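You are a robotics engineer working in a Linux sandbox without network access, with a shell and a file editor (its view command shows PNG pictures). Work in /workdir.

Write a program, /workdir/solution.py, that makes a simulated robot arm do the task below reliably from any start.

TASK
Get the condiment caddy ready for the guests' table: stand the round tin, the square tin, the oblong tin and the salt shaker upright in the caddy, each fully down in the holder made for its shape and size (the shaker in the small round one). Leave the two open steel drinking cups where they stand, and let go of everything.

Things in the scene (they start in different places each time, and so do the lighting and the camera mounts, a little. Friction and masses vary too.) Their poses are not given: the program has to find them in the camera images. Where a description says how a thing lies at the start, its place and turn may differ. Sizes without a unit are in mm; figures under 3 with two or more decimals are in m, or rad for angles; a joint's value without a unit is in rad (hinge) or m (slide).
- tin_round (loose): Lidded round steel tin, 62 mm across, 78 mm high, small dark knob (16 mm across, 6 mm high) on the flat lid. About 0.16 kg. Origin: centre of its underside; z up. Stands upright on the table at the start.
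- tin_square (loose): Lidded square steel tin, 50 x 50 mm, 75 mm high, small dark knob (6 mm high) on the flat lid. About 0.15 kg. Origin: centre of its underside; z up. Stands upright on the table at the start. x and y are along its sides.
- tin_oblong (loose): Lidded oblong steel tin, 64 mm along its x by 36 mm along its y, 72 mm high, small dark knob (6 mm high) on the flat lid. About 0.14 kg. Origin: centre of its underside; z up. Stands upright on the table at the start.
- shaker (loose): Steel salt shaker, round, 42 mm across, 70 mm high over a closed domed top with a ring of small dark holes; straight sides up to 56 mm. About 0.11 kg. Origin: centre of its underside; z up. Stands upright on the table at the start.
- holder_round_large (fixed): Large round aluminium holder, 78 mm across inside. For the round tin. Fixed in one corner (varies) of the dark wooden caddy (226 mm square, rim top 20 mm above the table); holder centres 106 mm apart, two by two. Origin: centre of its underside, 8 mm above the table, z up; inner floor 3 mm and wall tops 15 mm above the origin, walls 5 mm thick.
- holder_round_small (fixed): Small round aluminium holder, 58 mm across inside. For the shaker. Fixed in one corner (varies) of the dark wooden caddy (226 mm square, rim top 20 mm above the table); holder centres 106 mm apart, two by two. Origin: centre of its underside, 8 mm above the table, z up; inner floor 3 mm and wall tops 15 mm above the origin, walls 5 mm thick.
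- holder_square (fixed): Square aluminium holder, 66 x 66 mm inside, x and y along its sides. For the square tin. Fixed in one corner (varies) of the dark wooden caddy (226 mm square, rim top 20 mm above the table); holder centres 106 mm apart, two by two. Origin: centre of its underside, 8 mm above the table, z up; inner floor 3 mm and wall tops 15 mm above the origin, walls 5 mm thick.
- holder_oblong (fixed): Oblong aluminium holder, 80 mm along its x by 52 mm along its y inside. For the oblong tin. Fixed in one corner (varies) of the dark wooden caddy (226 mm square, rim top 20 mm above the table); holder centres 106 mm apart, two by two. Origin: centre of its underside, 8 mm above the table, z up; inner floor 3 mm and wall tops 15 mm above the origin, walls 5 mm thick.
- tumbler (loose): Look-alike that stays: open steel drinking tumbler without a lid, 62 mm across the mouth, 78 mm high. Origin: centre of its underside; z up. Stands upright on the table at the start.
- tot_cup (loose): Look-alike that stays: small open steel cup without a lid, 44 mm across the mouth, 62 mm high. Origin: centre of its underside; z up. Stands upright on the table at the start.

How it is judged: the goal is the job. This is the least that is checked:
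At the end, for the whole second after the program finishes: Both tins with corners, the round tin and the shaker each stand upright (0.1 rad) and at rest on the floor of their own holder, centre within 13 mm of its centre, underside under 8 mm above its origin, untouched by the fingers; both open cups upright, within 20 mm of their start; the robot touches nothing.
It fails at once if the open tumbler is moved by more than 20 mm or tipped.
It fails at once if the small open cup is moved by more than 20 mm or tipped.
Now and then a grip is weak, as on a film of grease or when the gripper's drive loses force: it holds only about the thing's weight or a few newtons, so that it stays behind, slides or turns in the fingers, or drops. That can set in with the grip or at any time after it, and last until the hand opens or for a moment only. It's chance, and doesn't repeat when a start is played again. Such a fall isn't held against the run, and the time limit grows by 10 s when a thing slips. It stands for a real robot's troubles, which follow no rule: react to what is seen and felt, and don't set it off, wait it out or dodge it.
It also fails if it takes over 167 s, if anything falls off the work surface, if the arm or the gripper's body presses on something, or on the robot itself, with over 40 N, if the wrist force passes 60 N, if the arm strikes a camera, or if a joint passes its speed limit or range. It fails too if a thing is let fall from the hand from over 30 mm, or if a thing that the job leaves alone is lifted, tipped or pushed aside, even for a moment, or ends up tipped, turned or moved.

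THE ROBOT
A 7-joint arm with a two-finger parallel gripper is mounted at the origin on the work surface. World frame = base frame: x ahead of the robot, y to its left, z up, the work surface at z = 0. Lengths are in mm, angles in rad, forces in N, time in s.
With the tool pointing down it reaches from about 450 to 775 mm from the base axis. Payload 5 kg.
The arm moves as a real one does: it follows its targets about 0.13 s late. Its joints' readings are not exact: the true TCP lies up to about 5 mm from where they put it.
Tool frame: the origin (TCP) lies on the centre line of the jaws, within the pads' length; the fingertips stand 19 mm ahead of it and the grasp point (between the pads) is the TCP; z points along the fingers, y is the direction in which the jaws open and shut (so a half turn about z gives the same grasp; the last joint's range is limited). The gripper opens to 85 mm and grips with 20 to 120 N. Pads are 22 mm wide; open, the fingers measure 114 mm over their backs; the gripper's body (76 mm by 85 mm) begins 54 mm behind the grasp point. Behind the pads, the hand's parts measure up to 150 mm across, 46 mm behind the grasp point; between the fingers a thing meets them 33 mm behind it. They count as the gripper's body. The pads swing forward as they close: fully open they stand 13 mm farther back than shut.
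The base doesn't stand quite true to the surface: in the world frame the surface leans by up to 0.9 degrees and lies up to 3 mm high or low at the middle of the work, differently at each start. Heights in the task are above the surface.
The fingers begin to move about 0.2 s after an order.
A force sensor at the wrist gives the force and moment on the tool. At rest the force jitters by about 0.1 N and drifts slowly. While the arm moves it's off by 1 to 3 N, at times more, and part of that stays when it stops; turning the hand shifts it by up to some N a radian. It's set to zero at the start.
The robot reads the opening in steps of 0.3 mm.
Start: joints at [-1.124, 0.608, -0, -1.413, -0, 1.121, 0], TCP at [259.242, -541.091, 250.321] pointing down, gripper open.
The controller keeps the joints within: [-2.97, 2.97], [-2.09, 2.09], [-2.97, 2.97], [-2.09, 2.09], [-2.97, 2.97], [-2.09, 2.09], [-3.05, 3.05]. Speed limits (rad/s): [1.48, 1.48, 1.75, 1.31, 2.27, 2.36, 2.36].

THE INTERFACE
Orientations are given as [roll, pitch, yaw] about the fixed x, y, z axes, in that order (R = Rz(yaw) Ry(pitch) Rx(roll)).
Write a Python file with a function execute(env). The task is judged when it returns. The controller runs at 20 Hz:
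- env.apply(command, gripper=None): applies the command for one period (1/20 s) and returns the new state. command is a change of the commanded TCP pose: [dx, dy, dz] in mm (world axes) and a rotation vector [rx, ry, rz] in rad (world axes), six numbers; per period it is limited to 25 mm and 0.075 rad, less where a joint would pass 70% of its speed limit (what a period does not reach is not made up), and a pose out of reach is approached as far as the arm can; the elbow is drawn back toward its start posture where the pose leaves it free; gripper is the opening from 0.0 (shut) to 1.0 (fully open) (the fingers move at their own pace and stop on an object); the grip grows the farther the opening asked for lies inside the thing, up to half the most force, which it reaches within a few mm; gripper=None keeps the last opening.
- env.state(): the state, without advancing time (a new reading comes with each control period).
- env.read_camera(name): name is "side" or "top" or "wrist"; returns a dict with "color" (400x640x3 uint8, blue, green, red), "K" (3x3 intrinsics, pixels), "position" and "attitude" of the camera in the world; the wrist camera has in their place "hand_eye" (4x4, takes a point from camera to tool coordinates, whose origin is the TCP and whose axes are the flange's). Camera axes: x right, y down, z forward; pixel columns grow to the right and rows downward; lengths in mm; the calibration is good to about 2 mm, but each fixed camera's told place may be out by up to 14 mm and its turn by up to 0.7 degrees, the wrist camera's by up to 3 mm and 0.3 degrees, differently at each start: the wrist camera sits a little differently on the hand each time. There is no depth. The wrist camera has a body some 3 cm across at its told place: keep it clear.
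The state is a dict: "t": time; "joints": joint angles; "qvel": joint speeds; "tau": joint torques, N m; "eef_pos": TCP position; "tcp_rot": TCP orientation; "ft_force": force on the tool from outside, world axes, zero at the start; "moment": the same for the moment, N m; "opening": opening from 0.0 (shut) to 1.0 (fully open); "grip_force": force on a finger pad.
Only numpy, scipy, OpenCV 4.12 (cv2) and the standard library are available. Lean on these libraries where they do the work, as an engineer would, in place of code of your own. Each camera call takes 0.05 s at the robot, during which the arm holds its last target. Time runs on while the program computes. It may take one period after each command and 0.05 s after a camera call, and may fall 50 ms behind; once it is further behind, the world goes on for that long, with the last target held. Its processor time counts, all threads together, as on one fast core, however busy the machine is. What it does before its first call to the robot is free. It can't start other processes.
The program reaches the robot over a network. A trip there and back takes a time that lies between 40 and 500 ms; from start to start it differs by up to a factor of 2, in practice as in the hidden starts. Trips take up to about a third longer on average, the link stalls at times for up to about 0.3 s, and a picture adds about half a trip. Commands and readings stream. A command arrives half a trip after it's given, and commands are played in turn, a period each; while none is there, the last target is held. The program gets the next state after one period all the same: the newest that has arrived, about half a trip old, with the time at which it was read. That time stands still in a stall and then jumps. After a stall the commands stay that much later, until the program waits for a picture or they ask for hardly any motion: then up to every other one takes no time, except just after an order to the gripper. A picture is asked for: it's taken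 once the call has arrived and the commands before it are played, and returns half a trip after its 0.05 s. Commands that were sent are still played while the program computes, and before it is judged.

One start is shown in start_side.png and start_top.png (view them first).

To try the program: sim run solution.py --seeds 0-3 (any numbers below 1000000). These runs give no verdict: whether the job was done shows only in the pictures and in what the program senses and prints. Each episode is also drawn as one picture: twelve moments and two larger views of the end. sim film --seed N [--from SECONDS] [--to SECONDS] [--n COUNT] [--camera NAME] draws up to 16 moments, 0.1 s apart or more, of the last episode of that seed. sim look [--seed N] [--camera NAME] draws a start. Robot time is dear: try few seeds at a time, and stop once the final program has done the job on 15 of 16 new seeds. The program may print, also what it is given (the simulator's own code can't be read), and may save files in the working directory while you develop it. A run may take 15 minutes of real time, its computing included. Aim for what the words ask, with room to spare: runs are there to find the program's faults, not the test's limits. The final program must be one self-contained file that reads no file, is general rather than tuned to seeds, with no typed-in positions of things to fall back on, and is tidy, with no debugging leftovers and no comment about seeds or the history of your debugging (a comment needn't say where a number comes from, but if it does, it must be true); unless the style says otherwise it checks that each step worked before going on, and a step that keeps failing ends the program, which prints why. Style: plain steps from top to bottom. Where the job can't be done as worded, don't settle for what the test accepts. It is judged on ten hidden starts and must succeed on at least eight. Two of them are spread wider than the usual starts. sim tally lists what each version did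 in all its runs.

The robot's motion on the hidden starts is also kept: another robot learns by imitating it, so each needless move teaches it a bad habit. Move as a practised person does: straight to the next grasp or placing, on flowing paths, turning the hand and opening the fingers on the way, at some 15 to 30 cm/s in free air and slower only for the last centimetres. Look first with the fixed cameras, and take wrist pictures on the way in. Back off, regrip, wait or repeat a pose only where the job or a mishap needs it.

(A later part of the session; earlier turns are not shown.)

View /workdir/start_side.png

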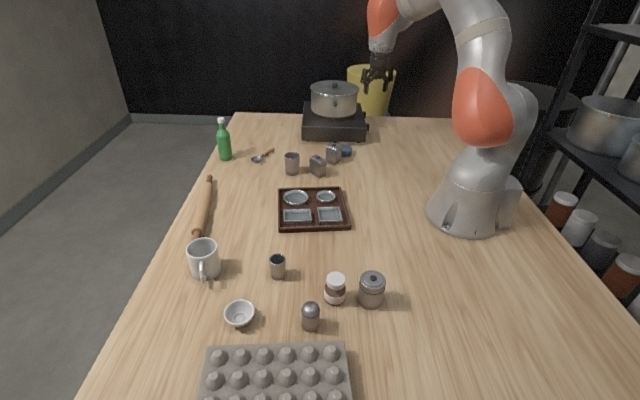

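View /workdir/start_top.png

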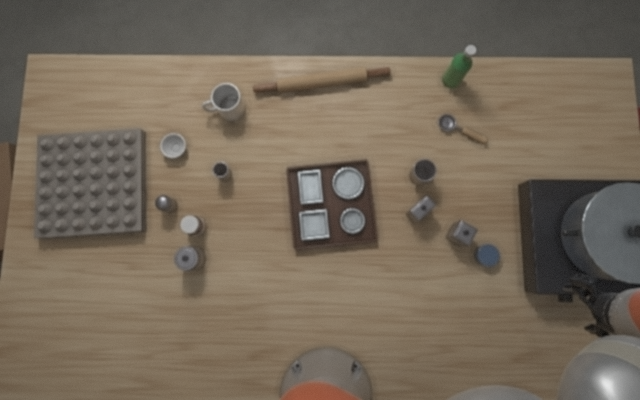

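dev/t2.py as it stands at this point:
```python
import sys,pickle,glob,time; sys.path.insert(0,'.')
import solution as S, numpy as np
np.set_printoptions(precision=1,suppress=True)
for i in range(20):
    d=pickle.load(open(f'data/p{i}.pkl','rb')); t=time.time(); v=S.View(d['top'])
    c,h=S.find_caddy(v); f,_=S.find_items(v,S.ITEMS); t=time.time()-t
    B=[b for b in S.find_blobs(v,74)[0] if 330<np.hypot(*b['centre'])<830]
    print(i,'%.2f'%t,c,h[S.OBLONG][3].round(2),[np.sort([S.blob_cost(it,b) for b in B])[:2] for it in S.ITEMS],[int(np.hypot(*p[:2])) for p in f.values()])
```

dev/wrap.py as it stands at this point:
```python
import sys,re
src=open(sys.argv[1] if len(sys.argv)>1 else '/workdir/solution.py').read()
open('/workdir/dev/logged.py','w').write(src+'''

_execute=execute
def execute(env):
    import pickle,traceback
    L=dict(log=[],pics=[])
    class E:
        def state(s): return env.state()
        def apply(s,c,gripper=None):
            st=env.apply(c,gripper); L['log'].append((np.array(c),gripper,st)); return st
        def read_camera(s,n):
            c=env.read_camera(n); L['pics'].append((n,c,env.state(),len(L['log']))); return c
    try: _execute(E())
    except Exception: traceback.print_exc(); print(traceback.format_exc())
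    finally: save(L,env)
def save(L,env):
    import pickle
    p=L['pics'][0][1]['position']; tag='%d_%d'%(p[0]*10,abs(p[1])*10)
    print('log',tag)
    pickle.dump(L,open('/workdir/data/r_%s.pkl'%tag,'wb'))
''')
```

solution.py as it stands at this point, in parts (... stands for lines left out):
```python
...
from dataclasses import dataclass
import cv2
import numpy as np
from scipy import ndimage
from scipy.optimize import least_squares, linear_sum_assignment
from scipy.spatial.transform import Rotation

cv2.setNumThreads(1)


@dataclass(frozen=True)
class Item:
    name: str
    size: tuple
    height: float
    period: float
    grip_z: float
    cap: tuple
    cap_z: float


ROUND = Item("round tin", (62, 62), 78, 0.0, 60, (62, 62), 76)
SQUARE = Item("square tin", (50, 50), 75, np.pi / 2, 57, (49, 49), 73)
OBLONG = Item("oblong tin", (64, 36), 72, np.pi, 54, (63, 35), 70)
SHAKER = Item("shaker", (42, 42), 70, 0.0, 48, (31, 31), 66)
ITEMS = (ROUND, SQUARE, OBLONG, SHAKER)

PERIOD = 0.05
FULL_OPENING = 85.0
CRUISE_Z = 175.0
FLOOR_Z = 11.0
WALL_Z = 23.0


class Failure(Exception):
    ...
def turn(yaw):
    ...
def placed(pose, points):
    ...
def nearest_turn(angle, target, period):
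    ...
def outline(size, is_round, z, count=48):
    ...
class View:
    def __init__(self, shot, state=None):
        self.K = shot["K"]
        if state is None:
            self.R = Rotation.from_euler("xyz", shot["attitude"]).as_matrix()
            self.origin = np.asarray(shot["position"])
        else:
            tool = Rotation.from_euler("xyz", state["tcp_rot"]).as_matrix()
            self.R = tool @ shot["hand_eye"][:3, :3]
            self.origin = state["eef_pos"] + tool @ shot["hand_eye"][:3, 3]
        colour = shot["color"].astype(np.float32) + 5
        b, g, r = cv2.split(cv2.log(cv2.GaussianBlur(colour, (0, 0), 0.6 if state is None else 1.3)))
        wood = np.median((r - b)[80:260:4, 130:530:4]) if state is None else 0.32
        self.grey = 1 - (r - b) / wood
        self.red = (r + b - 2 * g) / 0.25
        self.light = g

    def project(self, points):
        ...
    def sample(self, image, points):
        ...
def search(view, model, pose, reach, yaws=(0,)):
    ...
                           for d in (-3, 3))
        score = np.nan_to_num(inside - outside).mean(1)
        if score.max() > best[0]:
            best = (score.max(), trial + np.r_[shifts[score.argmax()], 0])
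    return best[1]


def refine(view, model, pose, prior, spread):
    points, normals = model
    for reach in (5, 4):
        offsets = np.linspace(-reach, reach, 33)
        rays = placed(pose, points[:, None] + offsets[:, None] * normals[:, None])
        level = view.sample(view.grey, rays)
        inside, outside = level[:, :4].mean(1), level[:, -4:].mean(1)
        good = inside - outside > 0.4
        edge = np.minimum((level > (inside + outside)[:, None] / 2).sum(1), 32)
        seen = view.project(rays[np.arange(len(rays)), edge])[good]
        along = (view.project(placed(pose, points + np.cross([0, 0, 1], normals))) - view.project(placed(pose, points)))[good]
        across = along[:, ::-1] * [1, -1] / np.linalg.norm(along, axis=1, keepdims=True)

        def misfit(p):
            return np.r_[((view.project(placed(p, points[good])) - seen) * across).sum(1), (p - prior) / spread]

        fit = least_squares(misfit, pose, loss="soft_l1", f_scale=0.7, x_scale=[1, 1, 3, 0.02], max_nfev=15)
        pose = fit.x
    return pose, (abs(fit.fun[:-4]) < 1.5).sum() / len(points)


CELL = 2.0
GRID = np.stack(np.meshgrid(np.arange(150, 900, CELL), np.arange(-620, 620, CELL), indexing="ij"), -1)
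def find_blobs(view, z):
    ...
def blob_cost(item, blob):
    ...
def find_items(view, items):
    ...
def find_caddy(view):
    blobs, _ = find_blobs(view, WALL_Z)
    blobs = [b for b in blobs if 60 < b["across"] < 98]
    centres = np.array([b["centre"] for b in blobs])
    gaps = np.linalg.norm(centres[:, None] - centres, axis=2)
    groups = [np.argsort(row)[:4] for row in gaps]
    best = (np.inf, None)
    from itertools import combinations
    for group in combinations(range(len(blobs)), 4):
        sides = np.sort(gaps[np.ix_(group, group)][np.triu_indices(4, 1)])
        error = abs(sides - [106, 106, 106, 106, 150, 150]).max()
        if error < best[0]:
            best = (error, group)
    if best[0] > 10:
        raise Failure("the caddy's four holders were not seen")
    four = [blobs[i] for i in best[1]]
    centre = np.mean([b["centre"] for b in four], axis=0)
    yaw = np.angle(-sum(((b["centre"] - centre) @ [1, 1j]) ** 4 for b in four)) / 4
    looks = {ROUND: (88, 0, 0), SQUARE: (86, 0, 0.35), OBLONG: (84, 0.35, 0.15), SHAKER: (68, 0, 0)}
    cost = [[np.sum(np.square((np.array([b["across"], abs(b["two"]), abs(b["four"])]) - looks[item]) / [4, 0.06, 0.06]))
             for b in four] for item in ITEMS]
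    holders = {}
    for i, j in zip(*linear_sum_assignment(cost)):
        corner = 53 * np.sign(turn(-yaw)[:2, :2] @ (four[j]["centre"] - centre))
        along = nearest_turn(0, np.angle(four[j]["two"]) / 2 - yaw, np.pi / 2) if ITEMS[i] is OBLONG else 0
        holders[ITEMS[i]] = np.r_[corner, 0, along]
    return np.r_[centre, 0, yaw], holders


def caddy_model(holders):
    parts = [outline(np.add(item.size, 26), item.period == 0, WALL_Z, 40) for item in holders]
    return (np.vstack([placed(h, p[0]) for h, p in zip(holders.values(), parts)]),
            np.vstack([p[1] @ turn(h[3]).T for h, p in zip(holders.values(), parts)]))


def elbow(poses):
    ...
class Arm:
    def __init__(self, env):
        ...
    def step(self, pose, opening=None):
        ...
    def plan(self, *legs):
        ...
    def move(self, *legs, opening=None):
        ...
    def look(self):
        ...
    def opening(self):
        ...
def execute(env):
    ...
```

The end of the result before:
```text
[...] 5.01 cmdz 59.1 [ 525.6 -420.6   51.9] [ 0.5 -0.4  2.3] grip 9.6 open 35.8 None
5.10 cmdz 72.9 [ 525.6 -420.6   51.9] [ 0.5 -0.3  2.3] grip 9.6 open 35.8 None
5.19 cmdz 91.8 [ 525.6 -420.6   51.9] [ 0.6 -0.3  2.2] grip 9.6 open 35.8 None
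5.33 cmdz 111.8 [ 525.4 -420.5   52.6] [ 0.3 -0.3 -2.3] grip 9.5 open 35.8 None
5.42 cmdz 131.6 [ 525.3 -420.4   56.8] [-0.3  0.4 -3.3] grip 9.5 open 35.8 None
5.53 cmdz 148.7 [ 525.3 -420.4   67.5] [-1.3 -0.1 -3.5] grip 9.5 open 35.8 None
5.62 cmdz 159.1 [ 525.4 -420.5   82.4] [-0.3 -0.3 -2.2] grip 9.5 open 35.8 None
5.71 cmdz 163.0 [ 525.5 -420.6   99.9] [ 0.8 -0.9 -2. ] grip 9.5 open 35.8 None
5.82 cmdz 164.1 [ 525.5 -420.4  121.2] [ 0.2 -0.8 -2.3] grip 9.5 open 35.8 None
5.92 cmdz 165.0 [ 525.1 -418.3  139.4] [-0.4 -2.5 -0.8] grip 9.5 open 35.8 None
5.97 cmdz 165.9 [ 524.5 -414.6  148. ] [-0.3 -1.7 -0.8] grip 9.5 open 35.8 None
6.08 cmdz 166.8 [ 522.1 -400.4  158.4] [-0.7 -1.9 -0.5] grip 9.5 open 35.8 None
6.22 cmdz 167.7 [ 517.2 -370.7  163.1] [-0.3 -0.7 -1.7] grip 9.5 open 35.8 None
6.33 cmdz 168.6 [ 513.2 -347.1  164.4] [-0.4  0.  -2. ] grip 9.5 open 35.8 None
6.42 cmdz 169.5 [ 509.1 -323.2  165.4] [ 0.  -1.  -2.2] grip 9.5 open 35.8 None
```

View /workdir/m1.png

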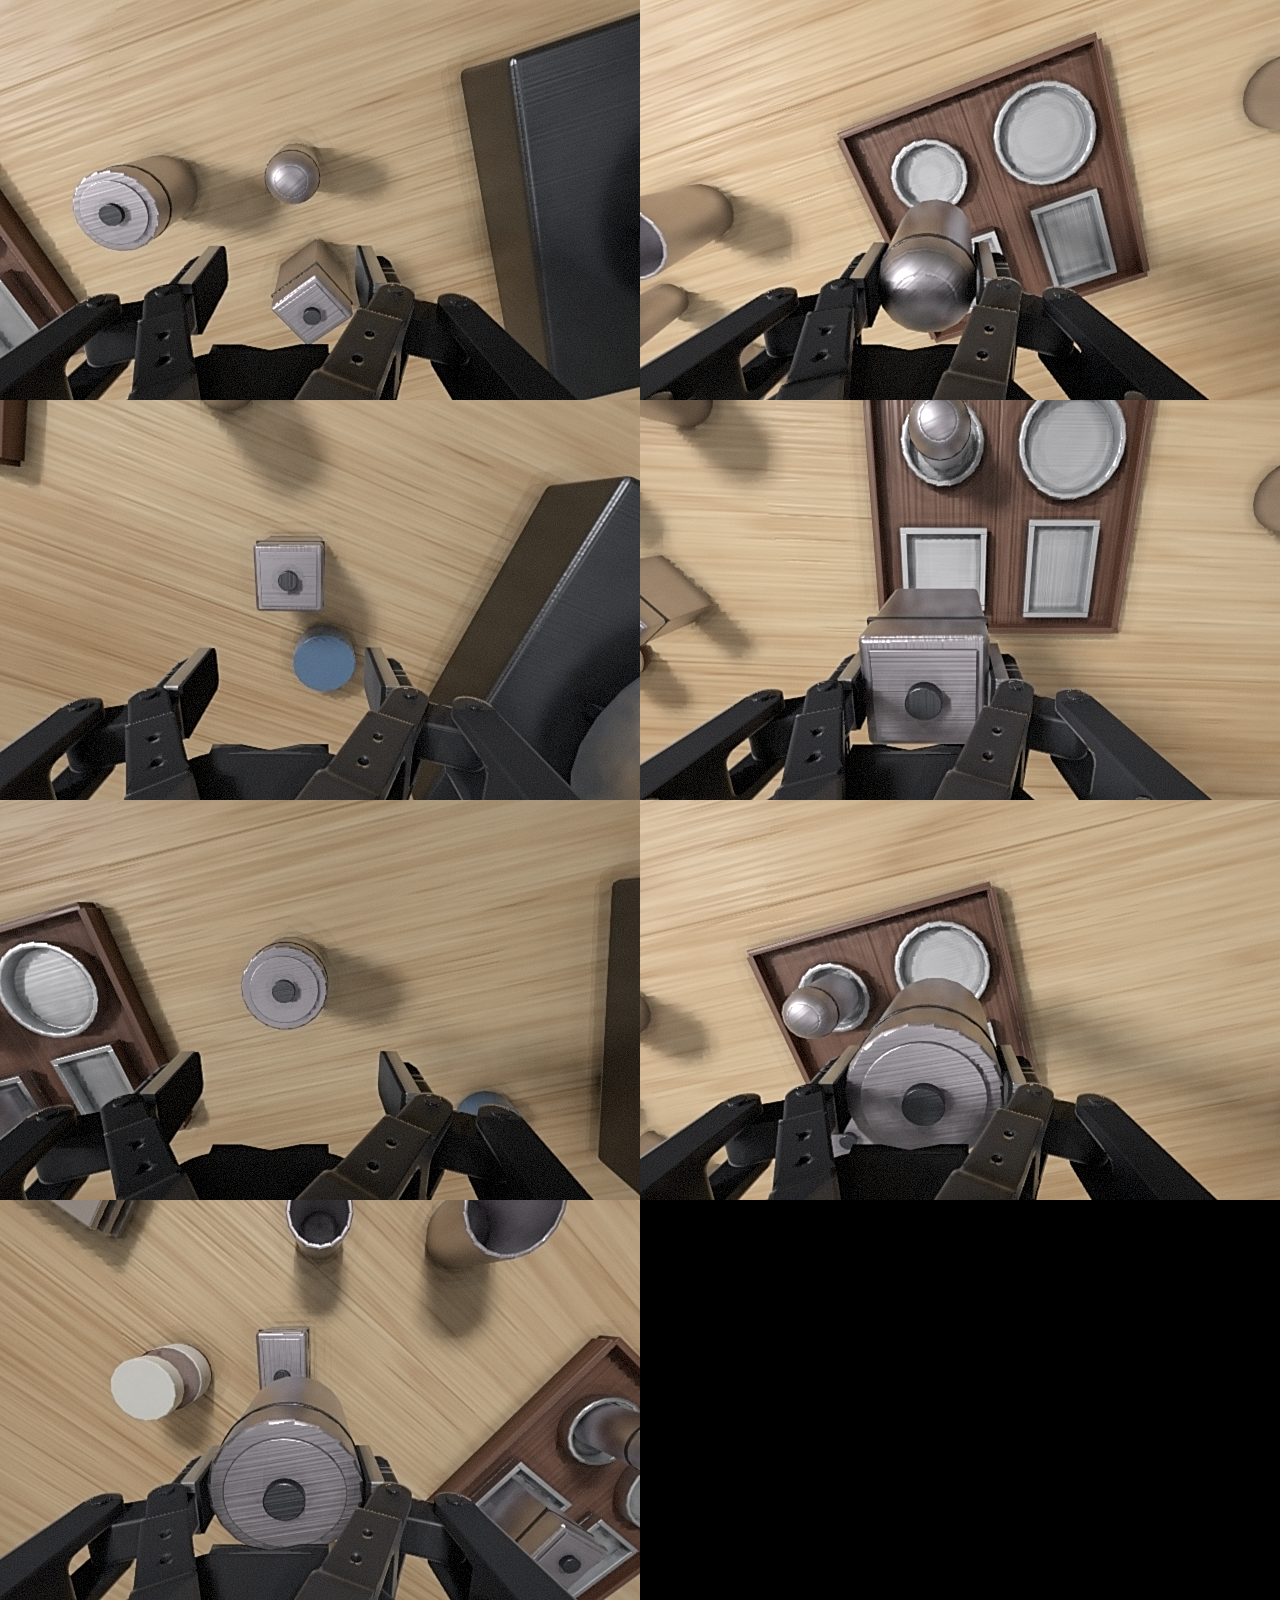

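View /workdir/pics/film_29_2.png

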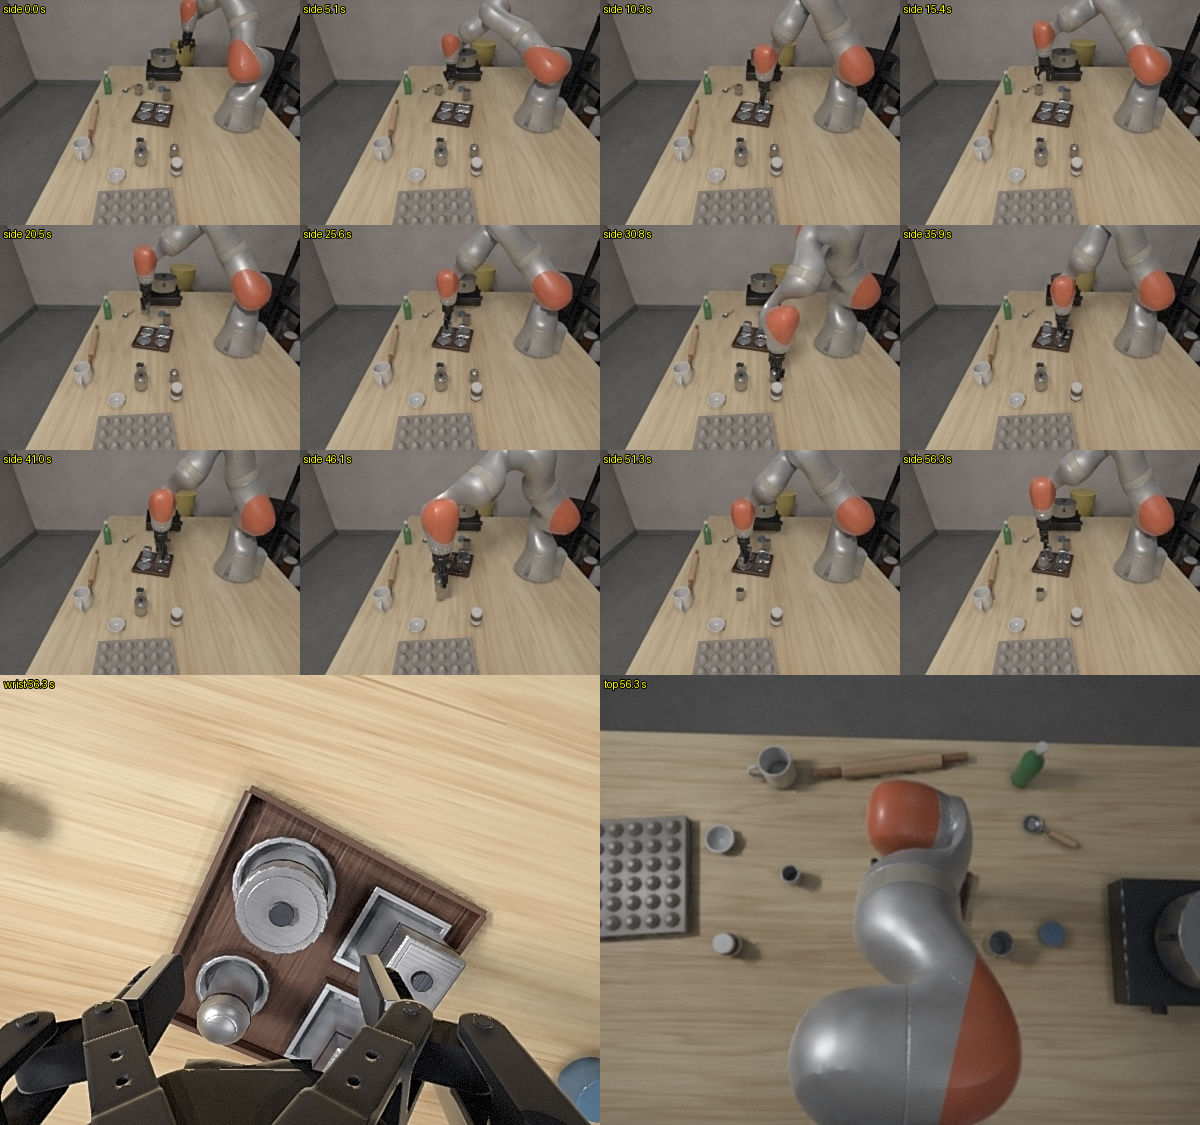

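```bash
cd /workdir; cat > dev/t3.py <<'E'
import sys,pickle,glob,time; sys.path.insert(0,'.')
from solution import *
import solution as S
np.set_printoptions(precision=2,suppress=True)
def refine2(view, parts, pose, prior, spread, grow=0):
    pose=np.r_[pose,0]; prior=np.r_[prior,0]; spread=np.r_[spread,grow or 1e-3]
    points=np.vstack([p[0] for p in parts]); normals=np.vstack([p[1] for p in parts]); ch=np.concatenate([[p[2]]*len(p[0]) for p in parts])
    for reach in (5,4) if ch[0]!='light' else (4,2.5):
        offsets = np.linspace(-reach, reach, 33)
        rays = placed(pose, points[:, None] + offsets[:, None] * normals[:, None])
        level=np.zeros(rays.shape[:2])
        for c in set(ch): level[ch==c]=view.sample(getattr(view,c),rays[ch==c])
        inside, outside = level[:, :4].mean(1), level[:, -4:].mean(1)
        good = inside - outside > 0.4
        edge = np.minimum((level > (inside + outside)[:, None] / 2).sum(1), 32)
        if ch[0]=='light':
            g=abs(np.gradient(level,axis=1)); edge=g.argmax(1); good=(edge>0)&(edge<32)
        seen = view.project(rays[np.arange(len(rays)), edge])[good]
        along = (view.project(placed(pose, points + np.cross([0, 0, 1], normals))) - view.project(placed(pose, points)))[good]
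        across = along[:, ::-1] * [1, -1] / np.linalg.norm(along, axis=1, keepdims=True)
        w=(ch[good]=='grey')[:,None]
        def misfit(p):
            return np.r_[((view.project(placed(p, points[good]+p[4]*w*normals[good])) - seen) * across).sum(1), (p - prior) / spread]
        fit = least_squares(misfit, pose, loss="soft_l1", f_scale=0.5, x_scale=[1, 1, 3, 0.02,1], max_nfev=25)
        pose = fit.x
    view.seen=seen; view.res=fit.fun[:-5]
    return pose, (abs(fit.fun[:-5]) < 1.5).sum() / len(points)
T=[]
for f in sorted(glob.glob('data/r_*')):
    L=pickle.load(open(f,'rb')); top=View(L['pics'][0][1]); caddy,holders=find_caddy(top); poses,_=find_items(top,ITEMS); print(f)
    W=[p for p in L['pics'] if p[0]=='wrist']; log=L['log']
    for k,item in enumerate(sorted(poses,key=lambda i:poses[i][1])):
        if 2*k+1>=len(W): break
        a,b=W[2*k],W[2*k+1]; end=W[2*k+2][3] if 2*k+2<len(W) else len(log)
        v=View(a[1],a[2]); m=outline(item.cap,item.period==0,item.cap_z); r=poses[item]
        p,sh=refine2(v,[(*m,'grey')],search(v,m,r,35),r,np.array([30,30,.05 if item is SHAKER else 10,.3]))
        if item is SHAKER: p,sh=refine2(v,[(*outline((43.5,43.5),True,54),'light')],p[:4],r,np.array([30,30,10,.3]))
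        zg=min(s['eef_pos'][2] for c,g,s in log[a[3]:b[3]])
        seg=[s for c,g,s in log[b[3]:end]]; i=next((i for i,s in enumerate(seg) if s['ft_force'][2]>2.5 and s['eef_pos'][2]<90),None)
        zc=seg[i]['eef_pos'][2]+.1
        v=View(b[1],b[2]); m=caddy_model(holders); c0=search(v,m,caddy,35); sp=np.array([20,20,8,.1])
        rim=(*outline((226,226),False,20,100),'red')
        c1,s1=refine2(v,[(*m,'grey')],c0,caddy,sp); c2,s2=refine2(v,[(*m,'grey')],c0,caddy,sp,1);c4,s4=refine2(v,[rim],c0,caddy,sp); c3,s3=refine2(v,[(*m,'grey'),rim],c0,caddy,sp,1)
        print('%-11s obj %5.1f (%.2f) dz %5.1f | '%(item.name,p[2],sh,zc-zg-11),'err',np.array([zc-zg-11-(c[2]-p[2]) for c in (c1,c2,c4,c3)]),'cz',np.array([c[2] for c in (c1,c2,c4,c3)]),c3,round(s3,2))
        im=b[1]['color'].copy()
        for u,e in zip(v.seen,v.res): cv2.circle(im,tuple(np.round(u).astype(int)),1,(0,255,0) if abs(e)<1 else (0,0,255),-1)
        T.append(im)
T=T[:12]
cv2.imwrite('m1.png',np.vstack([np.hstack(T[i:i+3]) for i in range(0,12,3)]))
E
python3 dev/t3.py
```

View /workdir/m1.png

```text
data/r_3231_12.pkl
shaker      obj  -0.6 (0.85) dz   2.2 |  err [-1.23  1.56 -4.21 -2.91] cz [2.88 0.09 5.86 4.56] [532.36  18.13   4.56   0.04   0.32] 0.58
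square tin  obj  -2.1 (1.00) dz   4.3 |  err [-1.45  0.82 -5.3  -2.88] cz [3.67 1.39 7.51 5.09] [530.72  18.07   5.09   0.04   0.65] 0.66
round tin   obj  -1.8 (1.00) dz   1.5 |  err [-5.11 -3.12 -5.03 -7.44] cz [4.8  2.81 4.71 7.13] [532.37  16.59   7.13   0.05  -0.19] 0.45
data/r_3235_15.pkl
round tin   obj   1.8 (1.00) dz  -2.6 |  err [-5.84 -3.08 -9.   -8.77] cz [5.03 2.27 8.2  7.97] [637.78   1.99   7.97  -0.21  -0.4 ] 0.48
shaker      obj   3.9 (0.94) dz  -1.5 |  err [-3.37 -1.11 -5.68 -4.37] cz [5.76 3.5  8.07 6.76] [636.12   0.97   6.76  -0.21   0.73] 0.64
square tin  obj   2.2 (1.00) dz   1.9 |  err [-0.6   1.67 -4.21 -3.33] cz [4.69 2.42 8.3  7.42] [636.27   1.79   7.42  -0.2    0.67] 0.62
oblong tin  obj   1.3 (1.00) dz   2.0 |  err [-0.63  0.54 -4.66 -4.2 ] cz [3.92 2.75 7.94 7.49] [637.6   -0.88   7.49  -0.21   0.1 ] 0.44
data/r_3251_105.pkl
square tin  obj   2.2 (1.00) dz   1.0 |  err [-4.37 -1.64  3.93 -5.46] cz [ 7.62  4.89 -0.69  8.71] [522.75   4.64   8.71   0.23  -0.14] 0.52
oblong tin  obj   4.1 (1.00) dz   0.3 |  err [ 0.97  2.84  2.66 -0.13] cz [3.41 1.54 1.72 4.51] [526.64   4.71   4.51   0.23   0.71] 0.51
shaker      obj   2.3 (0.90) dz   0.5 |  err [-2.51 -0.25 -6.76 -3.86] cz [5.34 3.09 9.59 6.69] [520.17   2.6    6.69   0.23   0.56] 0.6
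data/r_3257_102.pkl
oblong tin  obj  -1.8 (1.00) dz   3.9 |  err [-1.61  1.38 -4.91 -3.46] cz [3.72 0.74 7.02 5.58] [504.29 -49.31   5.58  -0.21   0.29] 0.58
square tin  obj  -3.0 (1.00) dz   3.1 |  err [-4.23 -1.51 -5.23 -5.32] cz [4.41 1.69 5.41 5.51] [499.93 -51.99   5.51  -0.2    0.35] 0.56
shaker      obj   3.9 (0.94) dz  -3.2 |  err [-1.7   1.51 -5.51 -4.33] cz [ 2.38 -0.83  6.19  5.01] [499.4  -51.96   5.01  -0.2    0.75] 0.58
round tin   obj   2.2 (1.00) dz  -4.1 |  err [-4.58 -0.19 -7.96 -7.74] cz [ 2.63 -1.76  6.01  5.8 ] [500.86 -51.06   5.8   -0.2    0.15] 0.38
```

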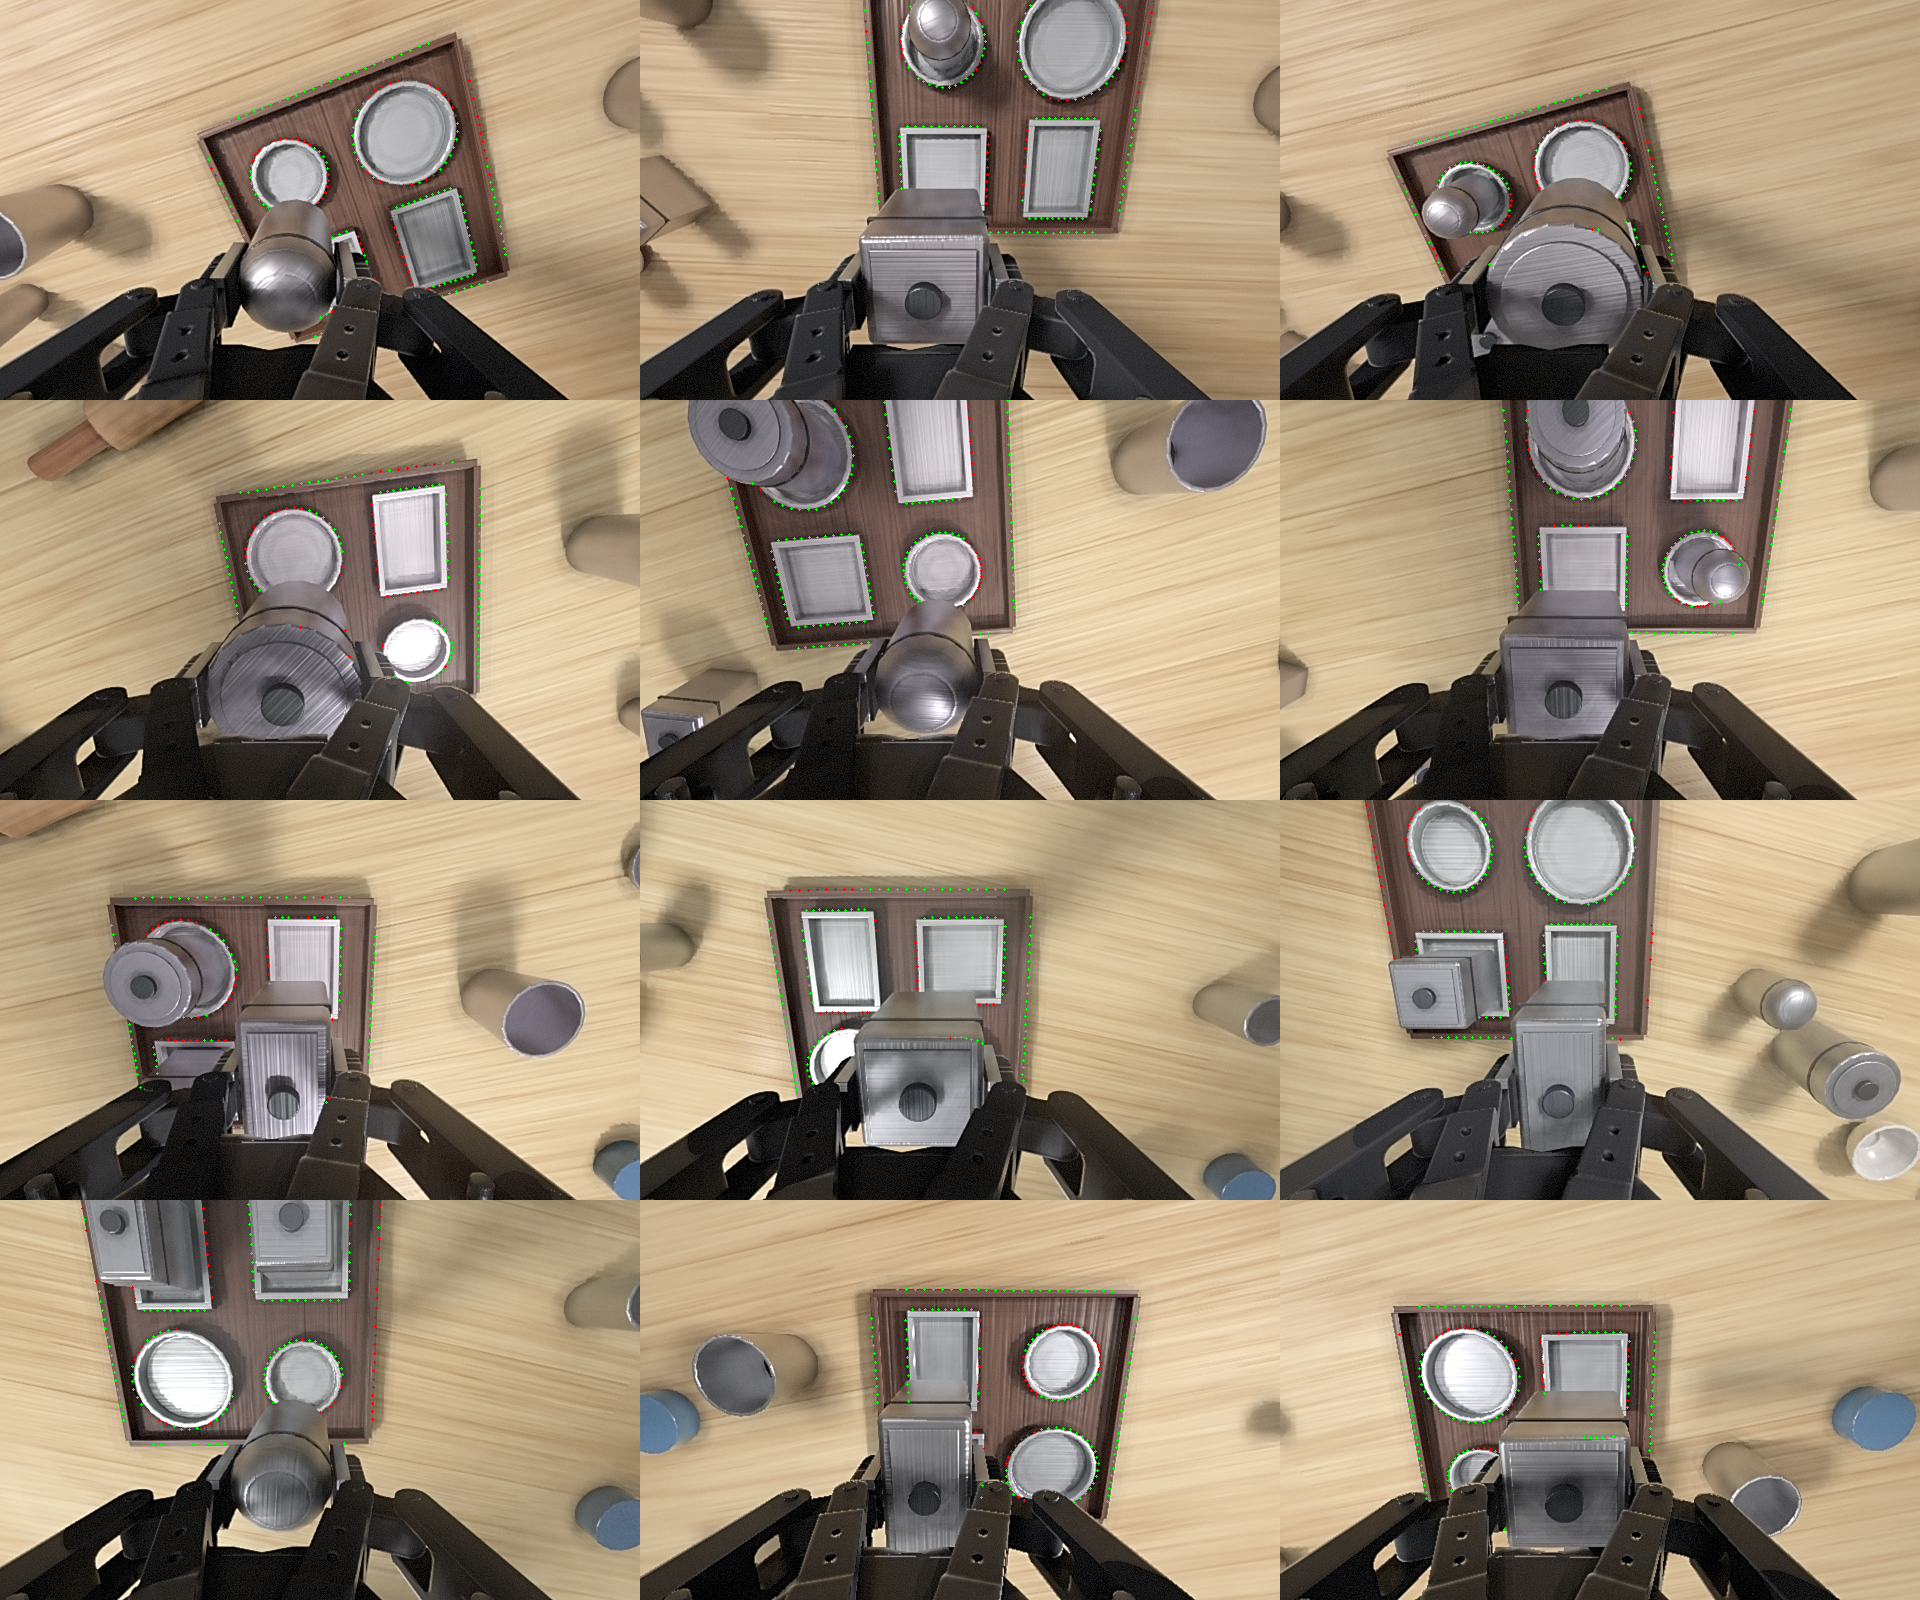

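```bash
cd /workdir; python3 - <<'E'
s=open('solution.py').read()
a=s.index('@dataclass'); b=s.index('PERIOD =')
s=s[:a]+'''@dataclass(frozen=True)
class Item:
    name: str
    size: tuple
    height: float
    period: float
    grip_z: float
    squeeze: float
    cap: tuple
    cap_z: float


ROUND = Item("round tin", (62, 62), 78, 0.0, 61, 0.6, (61.5, 61.5), 74.5)
SQUARE = Item("square tin", (50, 50), 75, np.pi / 2, 58, 0.4, (49, 49), 73)
OBLONG = Item("oblong tin", (64, 36), 72, np.pi, 55, 0.4, (63.3, 35.3), 70.5)
SHAKER = Item("shaker", (42, 42), 70, 0.0, 47, 0.6, (31, 31), 66)
ITEMS = (ROUND, SQUARE, OBLONG, SHAKER)

'''+s[b:]
s=s.replace('''def refine(view, model, pose, prior, spread):
    points, normals = model
    for reach in (5, 4):
''','''def grey_edges(view, rays):
    level = view.sample(view.grey, rays)
    inside, outside = level[:, :4].mean(1), level[:, -4:].mean(1)
    edge = (level > (inside + outside)[:, None] / 2).sum(1)
    return np.minimum(edge, rays.shape[1] - 1), inside - outside > 0.4


def light_edges(view, rays):
    slope = np.nan_to_num(abs(np.gradient(view.sample(view.light, rays), axis=1)))
    edge = slope.argmax(1)
    return edge, (edge > 0) & (edge < rays.shape[1] - 1)


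def refine(view, model, pose, prior, spread, edges=grey_edges, reaches=(5, 4)):
    points, normals = model
    for reach in reaches:
''')
a=s.index('        level = view.sample(view.grey, rays)\n        inside, outside = level[:, :4].mean(1), level[:, -4:].mean(1)\n        good'); b=s.index('        seen = view')
s=s[:a]+'        edge, good = edges(view, rays)\n'+s[b:]
s=s.replace("f_scale=0.7","f_scale=0.5").replace("max_nfev=15","max_nfev=25").replace("np.add(item.size, 26)","np.add(item.size, 27.6)")
s=s.replace("self.light = g\n","self.light = cv2.log(cv2.GaussianBlur(colour[..., 1], (0, 0), 0.7))\n")
s=s.replace("        self.red = (r + b - 2 * g) / 0.25\n","")
s=s.replace("60 < b[\"across\"] < 98","58 < b[\"across\"] < 104").replace("looks = {ROUND: (88, 0, 0), SQUARE: (86, 0, 0.35), OBLONG: (84, 0.35, 0.15), SHAKER: (68, 0, 0)}","looks = {ROUND: (93, 0, 0), SQUARE: (91, 0, 0.3), OBLONG: (89, 0.33, 0.15), SHAKER: (73, 0, 0)}")
s=s[:s.index('def elbow')]+'''def locate(view, item, guess, reach, any_turn=False):
    model = outline(item.cap, item.period == 0, item.cap_z)
    yaws = np.arange(0, item.period, 0.15) if any_turn and item.period else (0,)
    pose = search(view, model, guess, reach, yaws)
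    prior = np.r_[pose[:2], guess[2], pose[3]]
    spread = np.array([30, 30, 8, 0.3 if item.period else 0.001])
    if item is SHAKER:
        pose, _ = refine(view, model, pose, prior, spread * [1, 1, 0.01, 1])
        return refine(view, outline((43.5, 43.5), True, 54), pose, prior, spread, light_edges, (4, 2.5))
    return refine(view, model, pose, prior, spread)


class Clutter:
    def __init__(self, mask):
        self.labels, _ = ndimage.label(mask)
        area = np.bincount(self.labels.ravel()) * CELL ** 2
        bulky = mask & ((area[self.labels] > 9000) | (np.linalg.norm(GRID, axis=2) > 830))
        self.to_bulky = self.distances(bulky)

    @staticmethod
    def distances(mask):
        return cv2.distanceTransform((~mask).astype(np.uint8), cv2.DIST_L2, 3) * CELL

    @staticmethod
    def at(image, points):
        cells = np.moveaxis((points[..., :2] - GRID[0, 0]) / CELL, -1, 0)
        return ndimage.map_coordinates(image, cells, order=0, mode="nearest")

    def without(self, pose):
        own = self.at(self.labels, pose[None])[0]
        return np.where(self.labels == own, 0, self.labels)

    def remove(self, pose):
        self.labels = self.without(pose)

    def room(self, pose, yaws, opening):
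        fingers = np.array([[x, side * (opening / 2 + y), 0] for x in (-14, 0, 14) for y in (4, 15, 26) for side in (-1, 1)])
        to_any = self.distances(self.without(pose) > 0)
        return np.array([min(self.at(to_any, placed(np.r_[pose[:3], yaw], fingers)).min(),
                             self.at(self.to_bulky, placed(np.r_[pose[:3], yaw], np.array([[68, 13, 0]]))).min() - 10)
                         for yaw in yaws])


def bearing(pose):
    return np.arctan2(pose[..., 1], pose[..., 0])


def holder_pose(caddy, holder, item, yaw):
    pose = np.r_[placed(caddy, holder[:3]), 0]
    pose[3] = nearest_turn(caddy[3] + holder[3], np.clip(yaw, bearing(pose) - 1.2, bearing(pose) + 1.2) if abs(yaw - bearing(pose)) > 1.2 and item.period == np.pi and abs(nearest_turn(caddy[3] + holder[3], yaw, item.period) - bearing(pose)) > 2.6 else yaw, item.period)
    return pose


def choose_grasp(item, pose, clutter, hand, goal):
    step = item.period or np.pi / 12
    yaws = nearest_turn(pose[3], hand[3], item.period) + step * np.arange(-24, 25)
    yaws = yaws[abs(yaws - bearing(pose)) < 2.2]
    room = clutter.room(pose, yaws, item.size[1] + 18)
    turning = abs(yaws - hand[3]) + abs(nearest_turn(goal[3], yaws, item.period) - yaws)
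    cost = turning + 0.5 * (yaws - bearing(pose) / 2) ** 2 + (np.maximum(16 - room, 0) / 5) ** 2
    return yaws[cost.argmin()], room[cost.argmin()]


def elbow(poses):
    span = poses[:, 0] ** 2 + poses[:, 1] ** 2 + (poses[:, 2] - 80) ** 2
    return np.arccos(np.clip((span - 420 ** 2 - 400 ** 2) / (2 * 420 * 400), -1, 1))


def within_reach(poses):
    radius = np.linalg.norm(poses[..., :2], axis=-1, keepdims=True)
    return np.concatenate([poses[..., :2] * np.clip(radius, 422, 795) / radius, poses[..., 2:]], axis=-1)


class Arm:
    def __init__(self, env):
        self.env = env
        self.state = env.state()
        self.pose = self.measured

    @property
    def measured(self):
        return np.r_[self.state["eef_pos"], self.state["tcp_rot"][2]]

    @property
    def opening(self):
        return self.state["opening"] * FULL_OPENING

    @property
    def grip(self):
        return self.state["grip_force"]

    @property
    def push(self):
        return self.state["ft_force"][2]

    def step(self, pose, opening=None):
        change = pose - self.pose
        self.state = self.env.apply(np.r_[change[:3], 0, 0, change[3]],
                                    None if opening is None else float(np.clip(opening / FULL_OPENING, 0, 1)))
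        self.pose = np.array(pose)

    def hold(self, periods, opening=None, until=lambda: False):
        for _ in range(periods):
            self.step(self.pose, opening)
            if until():
                return True
        return False

    def plan(self, *legs):
        poses, times = [self.pose[None]], [[0.0]]
        for goal, speed in legs:
            line = within_reach(np.linspace(poses[-1][-1], goal, 30))
            move = np.diff(line, axis=0)
            swing = np.diff(bearing(line))
            spans = np.max([np.linalg.norm(move[:, :3], axis=1) / speed, abs(move[:, 3]) / 1.3,
                            abs(move[:, 3] - swing) / 1.4, abs(np.diff(elbow(line))) / 0.75], axis=0) + 1e-6
            poses.append(line[1:])
            times.append(times[-1][-1] + np.cumsum(spans))
        poses, times = np.vstack(poses), np.concatenate(times)
        window = np.hanning(11)[1:-1]
        ticks = np.arange(2 - len(window), np.ceil(times[-1] / PERIOD) + len(window)) * PERIOD
        return np.transpose([np.convolve(np.interp(ticks, times, axis), window / window.sum(), "valid") for axis in poses.T])

    def move(self, *legs, opening=None, stop=lambda: False):
        for pose in self.plan(*legs):
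            velocity = pose - self.pose
            self.step(pose, opening if pose[2] > 125 else None)
            if stop():
                for share in (0.7, 0.4, 0.15):
                    self.step(self.pose + share * velocity)
                return False
        return True

    def look(self):
        self.hold(2)
        shot = self.env.read_camera("wrist")
        self.state = self.env.state()
        return View(shot, self.state)


def up(pose, height):
    return pose + [0, 0, height, 0]


def at_height(pose, z):
    return np.r_[pose[:2], z, pose[3]]


def execute(env):
    np.set_printoptions(precision=2, suppress=True)
    arm = Arm(env)
    top = View(env.read_camera("top"))
    caddy, holders = find_caddy(top)
    poses, mask = find_items(top, ITEMS)
    clutter = Clutter(mask)
    spread = np.array([20, 20, 8, 0.1])
    shift = np.zeros(4)
    todo = list(ITEMS)
    while todo:
        plans = {i: choose_grasp(i, poses[i], clutter, arm.pose, holder_pose(caddy, holders[i], i, 0)) for i in todo}
        item = min(todo, key=lambda i: np.linalg.norm(poses[i][:2] - arm.pose[:2]) + 30 * max(12 - plans[i][1], 0))
        yaw, room = plans[item]
        rough = np.r_[poses[item][:3], yaw] + shift
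        width = item.size[1]
        for attempt in range(3):
            hover = np.r_[rough[:2] - 15 * turn(yaw)[:2, 0], 160, yaw]
            arm.move((at_height(arm.pose, max(arm.pose[2], 135)), 220), (hover, 280), opening=width + 18)
            pose, share = locate(arm.look(), item, rough, 35 if attempt == 0 else 60, attempt > 0)
            pose[3] = nearest_turn(pose[3], yaw, item.period)
            print("%.1f" % arm.state["t"], item.name, rough, pose - rough, "%.2f room %.0f" % (share, room))
            if share < 0.7:
                arm.move((at_height(arm.pose, 260), 200)); arm.look(); env.read_camera("side")
                arm.move((np.array([430, -430, 280, arm.pose[3]]), 250)); env.read_camera("top"); env.read_camera("side")
                raise Failure("not found")
            if spread[0] > 5 and attempt == 0:
                shift = (pose - rough) * [1, 1, 0, 0]
                caddy = caddy + shift
            grasp = up(pose, item.grip_z)
            arm.move((up(grasp, 55), 220), (up(grasp, 12), 180), (grasp, 80))
            arm.hold(30, width - item.squeeze, until=lambda: arm.grip > 5)
            print("  grip %.1f %.1f" % (arm.opening, arm.grip))
            goal = holder_pose(caddy, holders[item], item, arm.pose[3])
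            hover = at_height(goal, item.grip_z + 115)
            lost = lambda: arm.grip < 0.1
            if arm.move((up(grasp, 105), 220), (hover, 270), stop=lost):
                view = arm.look()
                model = caddy_model(holders)
                caddy, share = refine(view, model, search(view, model, caddy, 25 if spread[0] > 5 else 5), caddy, spread)
                spread = np.array([1, 1, 0.5, 0.005])
                new = holder_pose(caddy, holders[item], item, arm.pose[3])
                print("  caddy", caddy, new - goal, "%.2f" % share)
                goal = up(new, FLOOR_Z + item.grip_z)
                base = arm.push
                if not lost() and arm.move((up(goal, 75), 220), (up(goal, 22), 180), (up(goal, 3.5), 70), stop=lost):
                    while arm.pose[2] > goal[2] - 6 and arm.push - base < 5:
                        arm.step(at_height(arm.pose, min(arm.pose[2], max(arm.pose[2] - 0.35, arm.measured[2] - 2.0))))
                    print("  contact %.1f %.1f grip %.1f" % (arm.measured[2] - goal[2], arm.push - base, arm.grip))
                    arm.step(at_height(arm.pose, min(arm.measured[2], goal[2] + 3.5)), width + 14)
                    arm.hold(4)
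                    break
            print("  LOST %.1f" % arm.state["t"], arm.measured)
            rough = np.r_[arm.measured[:2], 0, arm.pose[3]]
            yaw = rough[3]
        clutter.remove(poses[item])
        todo.remove(item)
    back = np.r_[caddy[:2] - 40 * turn(arm.pose[3])[:2, 0], 260, arm.pose[3]]
    arm.move((at_height(arm.pose, 135), 220), (back, 250))
    arm.look()
    print("done", arm.state["t"])
'''
open('solution.py','w').write(s)
E
python3 dev/t2.py | cut -c1-60| tail -7; python3 dev/wrap.py; sim run dev/logged.py --seeds 3-8
```

```text
11 0.05 [ 557.4 -109.8    0.    -0.2] 0.0 [array([ 0.4, 21.5
12 0.05 [524.9  49.3   0.   -0.2] 0.0 [array([ 0.1, 20.2]), 
13 0.05 [656.9  33.4   0.   -0.1] 0.0 [array([ 0.1, 18.3]), 
14 0.06 [571.7 -26.9   0.    0.2] 0.0 [array([ 0.2, 24.8]), 
15 0.05 [611.  125.1   0.   -0.2] 0.0 [array([ 1.1, 23.6]), 
16 0.05 [588.4 -23.6   0.   -0.1] 0.0 [array([ 0.3, 25.2]), 
17 0.06 [636.9 -29.    0.   -0.1] 0.0 [array([ 1.5, 27.7]), 
seed 3: ran (42.27 s, 0.07 s of it while the program computed)
  peaks (forces smoothed over 0.04 s; joint_speed as a share of its limit): {'wrist_N': 25.85, 'joint_speed': 0.42}
  printed:
    2.5 square tin [ 426.88 -365.35    0.      0.37] [ 2.56  8.98 -0.96 -0.01] 1.00 room 44
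      grip 49.7 6.3
      caddy [530.63  17.88   1.01   0.04] [-3.24  3.54  1.01 -0.  ] 0.88
      contact 2.2 6.1 grip 5.3
    11.8 oblong tin [444.29 329.46   0.     0.71] [-5.63  3.59  0.17  0.01] 1.00 room 19
      grip 35.8 6.5
      caddy [530.92  16.15   1.51   0.05] [ 0.54 -1.96  0.5   0.  ] 0.78
      contact -0.8 8.5 grip 8.5
    21.8 round tin [ 556.56 -250.01    0.      0.05] [-2.67  1.41  1.19  0.  ] 1.00 room 37
      grip 61.5 6.3
      caddy [530.71  18.41   2.51   0.04] [-0.47  1.97  1.    0.  ] 0.48
      contact 0.0 12.9 grip 7.6
    31.1 shaker [ 534.93 -370.35    0.      0.05] [-0.11 -4.53 -0.91  0.  ] 0.98 room 101
      grip 41.7 7.1
      caddy [530.35  17.79   1.66   0.05] [-0.73 -0.29 -0.85  0.  ] 0.46
      contact -0.2 5.5 grip 7.7
    done 40.8333
    log 3231_12
seed 4: ran (40.26 s, 0.09 s of it while the program computed)
  peaks (forces smoothed over 0.04 s; joint_speed as a share of its limit): {'wrist_N': 21.32, 'joint_speed': 0.54}
  printed:
    2.2 round tin [ 475.78 -382.71    0.     -1.12] [15.9  -2.95  4.35  0.  ] 1.00 room 33
      grip 61.5 6.6
      caddy [636.5    2.6    3.56  -0.2 ] [-3.39  8.12  3.56  0.  ] 0.67
      contact -1.8 5.9 grip 7.6
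    11.8 square tin [519.46 204.42   0.    -0.42] [-8.96  8.3   1.45  0.02] 1.00 room 60
      grip 49.7 6.1
      caddy [636.46   1.44   3.22  -0.2 ] [ 0.13 -1.04 -0.34 -0.  ] 0.76
      contact 0.0 16.8 grip 8.1
    20.1 oblong tin [561.7  400.98   0.     0.94] [-10.07  12.1    0.2    0.03] 1.00 room 15
      grip 35.8 6.7
      caddy [636.19   0.1    3.33  -0.2 ] [-0.18 -1.28  0.11  0.  ] 0.41
      contact -1.2 6.4 grip 8.4
    29.9 shaker [ 405.95 -255.47    0.     -0.2 ] [-3.29 -5.41  2.14  0.  ] 1.00 room 14
      grip 41.7 7.8
      caddy [636.18   1.65   3.31  -0.2 ] [-0.07  1.64 -0.02  0.  ] 0.68
      contact -2.8 10.7 grip 8.5
    done 38.8333
    log 3235_15
seed 5: ran (43.73 s, 0.09 s of it while the program computed)
  peaks (forces smoothed over 0.04 s; joint_speed as a share of its limit): {'wrist_N': 41.61, 'joint_speed': 0.46}
  printed:
    2.8 oblong tin [ 514.5  -293.56    0.      0.18] [11.22 -5.03 -6.7  -0.  ] 1.00 room 25
      grip 35.8 8.3
      caddy [589.91 -25.    -0.53  -0.11] [-5.35  8.11 -0.53  0.01] 0.88
      contact -0.2 5.5 grip 8.9
    12.2 square tin [513.86 227.23   0.    -0.58] [-10.92  11.51   0.23   0.02] 1.00 room 54
      grip 50.0 12.2
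      caddy [590.83 -26.01   0.    -0.11] [ 0.73 -0.77  0.53  0.  ] 0.54
      contact 0.1 9.3 grip 13.8
    21.5 shaker [567.51 345.91   0.    -0.11] [-8.45 15.7   1.85  0.  ] 0.75 room 29
      grip 41.7 8.1
      caddy [590.63 -27.04   0.01  -0.11] [-0.19 -1.02  0.    0.  ] 0.42
      contact -4.0 8.1 grip 10.6
    33.1 round tin [498.72 397.64   0.    -0.11] [-13.85   9.39   8.1    0.  ] 1.00 room 15
      grip 61.8 5.8
      caddy [590.31 -26.81  -0.35  -0.11] [-0.35  0.28 -0.36  0.  ] 0.66
      contact 1.8 8.9 grip 9.4
    done 42.3167
    log 3248_36
seed 6: ran (38.15 s, 0.08 s of it while the program computed)
  peaks (forces smoothed over 0.04 s; joint_speed as a share of its limit): {'wrist_N': 21.62, 'joint_speed': 0.51}
  printed:
    3.0 oblong tin [ 614.46 -319.13    0.     -0.23] [4.22 3.29 6.23 0.01] 1.00 room 32
      grip 35.8 6.9
      caddy [534.65  -8.61   7.31  -0.05] [0.06 2.14 7.31 0.  ] 0.49
      contact 1.3 11.3 grip 8.6
    11.4 square tin [ 514.28 -179.73    0.     -0.01] [-1.25  0.5   6.11  0.01] 1.00 room 17
      grip 49.7 6.7
      caddy [534.12  -8.46   6.89  -0.06] [-0.66  0.3  -0.42 -0.  ] 0.79
      contact 1.6 10.0 grip 8.2
    19.6 shaker [566.33 167.93   0.    -0.06] [3.04 7.06 4.27 0.  ] 0.98 room 29
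      grip 41.7 7.2
      caddy [533.56  -8.69   5.55  -0.06] [-0.59 -0.26 -1.33 -0.  ] 0.68
      contact -1.2 10.4 grip 8.0
    28.8 round tin [584.36 285.21   0.     0.47] [ 0.72  2.18 10.05  0.  ] 1.00 room 25
      grip 61.5 6.4
      caddy [535.07  -9.89   5.52  -0.05] [ 1.38 -1.04 -0.04  0.  ] 0.28
      contact 3.6 5.1 grip 6.7
    done 36.7167
    log 3608_82
seed 7: ran (37.79 s, 0.07 s of it while the program computed)
  peaks (forces smoothed over 0.04 s; joint_speed as a share of its limit): {'wrist_N': 37.24, 'joint_speed': 0.39}
  printed:
    2.0 square tin [ 418.54 -420.78    0.     -1.47] [ 4.61  1.58 -1.17 -0.02] 1.00 room 34
      grip 50.0 8.8
      caddy [577.34   0.43   7.2   -0.13] [-1.09  3.53  7.2  -0.  ] 0.51
      contact -0.5 12.0 grip 10.7
    10.9 shaker [ 434.65 -269.51    0.     -1.97] [-0.09 -1.33 -0.71  0.  ] 0.98 room 24
      grip 41.7 6.9
      caddy [577.85   2.49   5.17  -0.13] [ 0.49  2.09 -2.03  0.  ] 0.74
      contact -0.0 17.0 grip 8.6
    20.0 round tin [588.01 240.54   0.    -0.92] [-3.77  5.81  8.72  0.  ] 1.00 room 92
      grip 61.5 8.7
      caddy [574.83   1.4    5.25  -0.13] [-2.97 -1.05  0.08  0.  ] 0.73
      contact 0.3 11.9 grip 10.8
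    28.0 oblong tin [407.74 274.01   0.     0.32] [-3.05  6.63  4.9  -0.01] 1.00 room 50
      grip 35.8 8.9
      caddy [574.47  -0.66   5.39  -0.13] [-0.24 -2.22  0.14  0.  ] 0.68
      contact -1.7 11.1 grip 10.0
    done 36.4167
    log 2969_183
seed 8: ran (41.57 s, 0.08 s of it while the program computed)
  peaks (forces smoothed over 0.04 s; joint_speed as a share of its limit): {'wrist_N': 18.4, 'joint_speed': 0.52}
  printed:
    2.5 round tin [ 378.6  -329.24    0.     -1.12] [ 3.27 11.82  5.44  0.  ] 1.00 room 33
      grip 61.5 5.6
      caddy [537.94 104.98   6.45   0.16] [-3.4   1.99  6.45  0.  ] 0.37
      contact -2.1 6.3 grip 6.7
    12.7 square tin [ 669.23 -170.73    0.     -0.73] [-1.27  0.23  2.99 -0.  ] 1.00 room 95
      grip 49.7 5.7
      caddy [536.88 105.61   2.91   0.15] [-0.64  1.2  -3.54 -0.01] 0.76
      contact 1.6 8.0 grip 6.5
    21.7 shaker [485.89 306.43   0.    -0.64] [-5.62  8.77  2.05  0.  ] 1.00 room 21
      grip 41.7 6.5
      caddy [536.85 104.02   3.73   0.15] [-0.09 -1.55  0.82  0.  ] 0.57
      contact -2.0 9.2 grip 7.7
    31.6 oblong tin [508.53 415.83   0.     1.37] [-6.72 -0.11  4.05  0.03] 1.00 room -0
      grip 35.8 7.4
      caddy [536.51 102.1    2.73   0.15] [-0.2  -2.01 -1.    0.  ] 0.63
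      contact 2.7 17.8 grip 9.4
    done 40.1417
    log 3525_130
seed 3 drawn, picture: /workdir/pics/film_35_3.png
seed 4 drawn, picture: /workdir/pics/film_35_4.png
seed 5 drawn, picture: /workdir/pics/film_35_5.png
seed 6 drawn, picture: /workdir/pics/film_35_6.png
seed 7 drawn, picture: /workdir/pics/film_35_7.png
seed 8 drawn, picture: /workdir/pics/film_35_8.png
6 run
Traceback (most recent call last):
  File "/workdir/dev/t2.py", line 6, in <module>
    c,h=S.find_caddy(v); f,_=S.find_items(v,S.ITEMS); t=time.time()-t
        ~~~~~~~~~~~~^^^
  File "/workdir/solution.py", line 210, in find_caddy
    raise Failure("the caddy's four holders were not seen")
solution.Failure: the caddy's four holders were not seen
```

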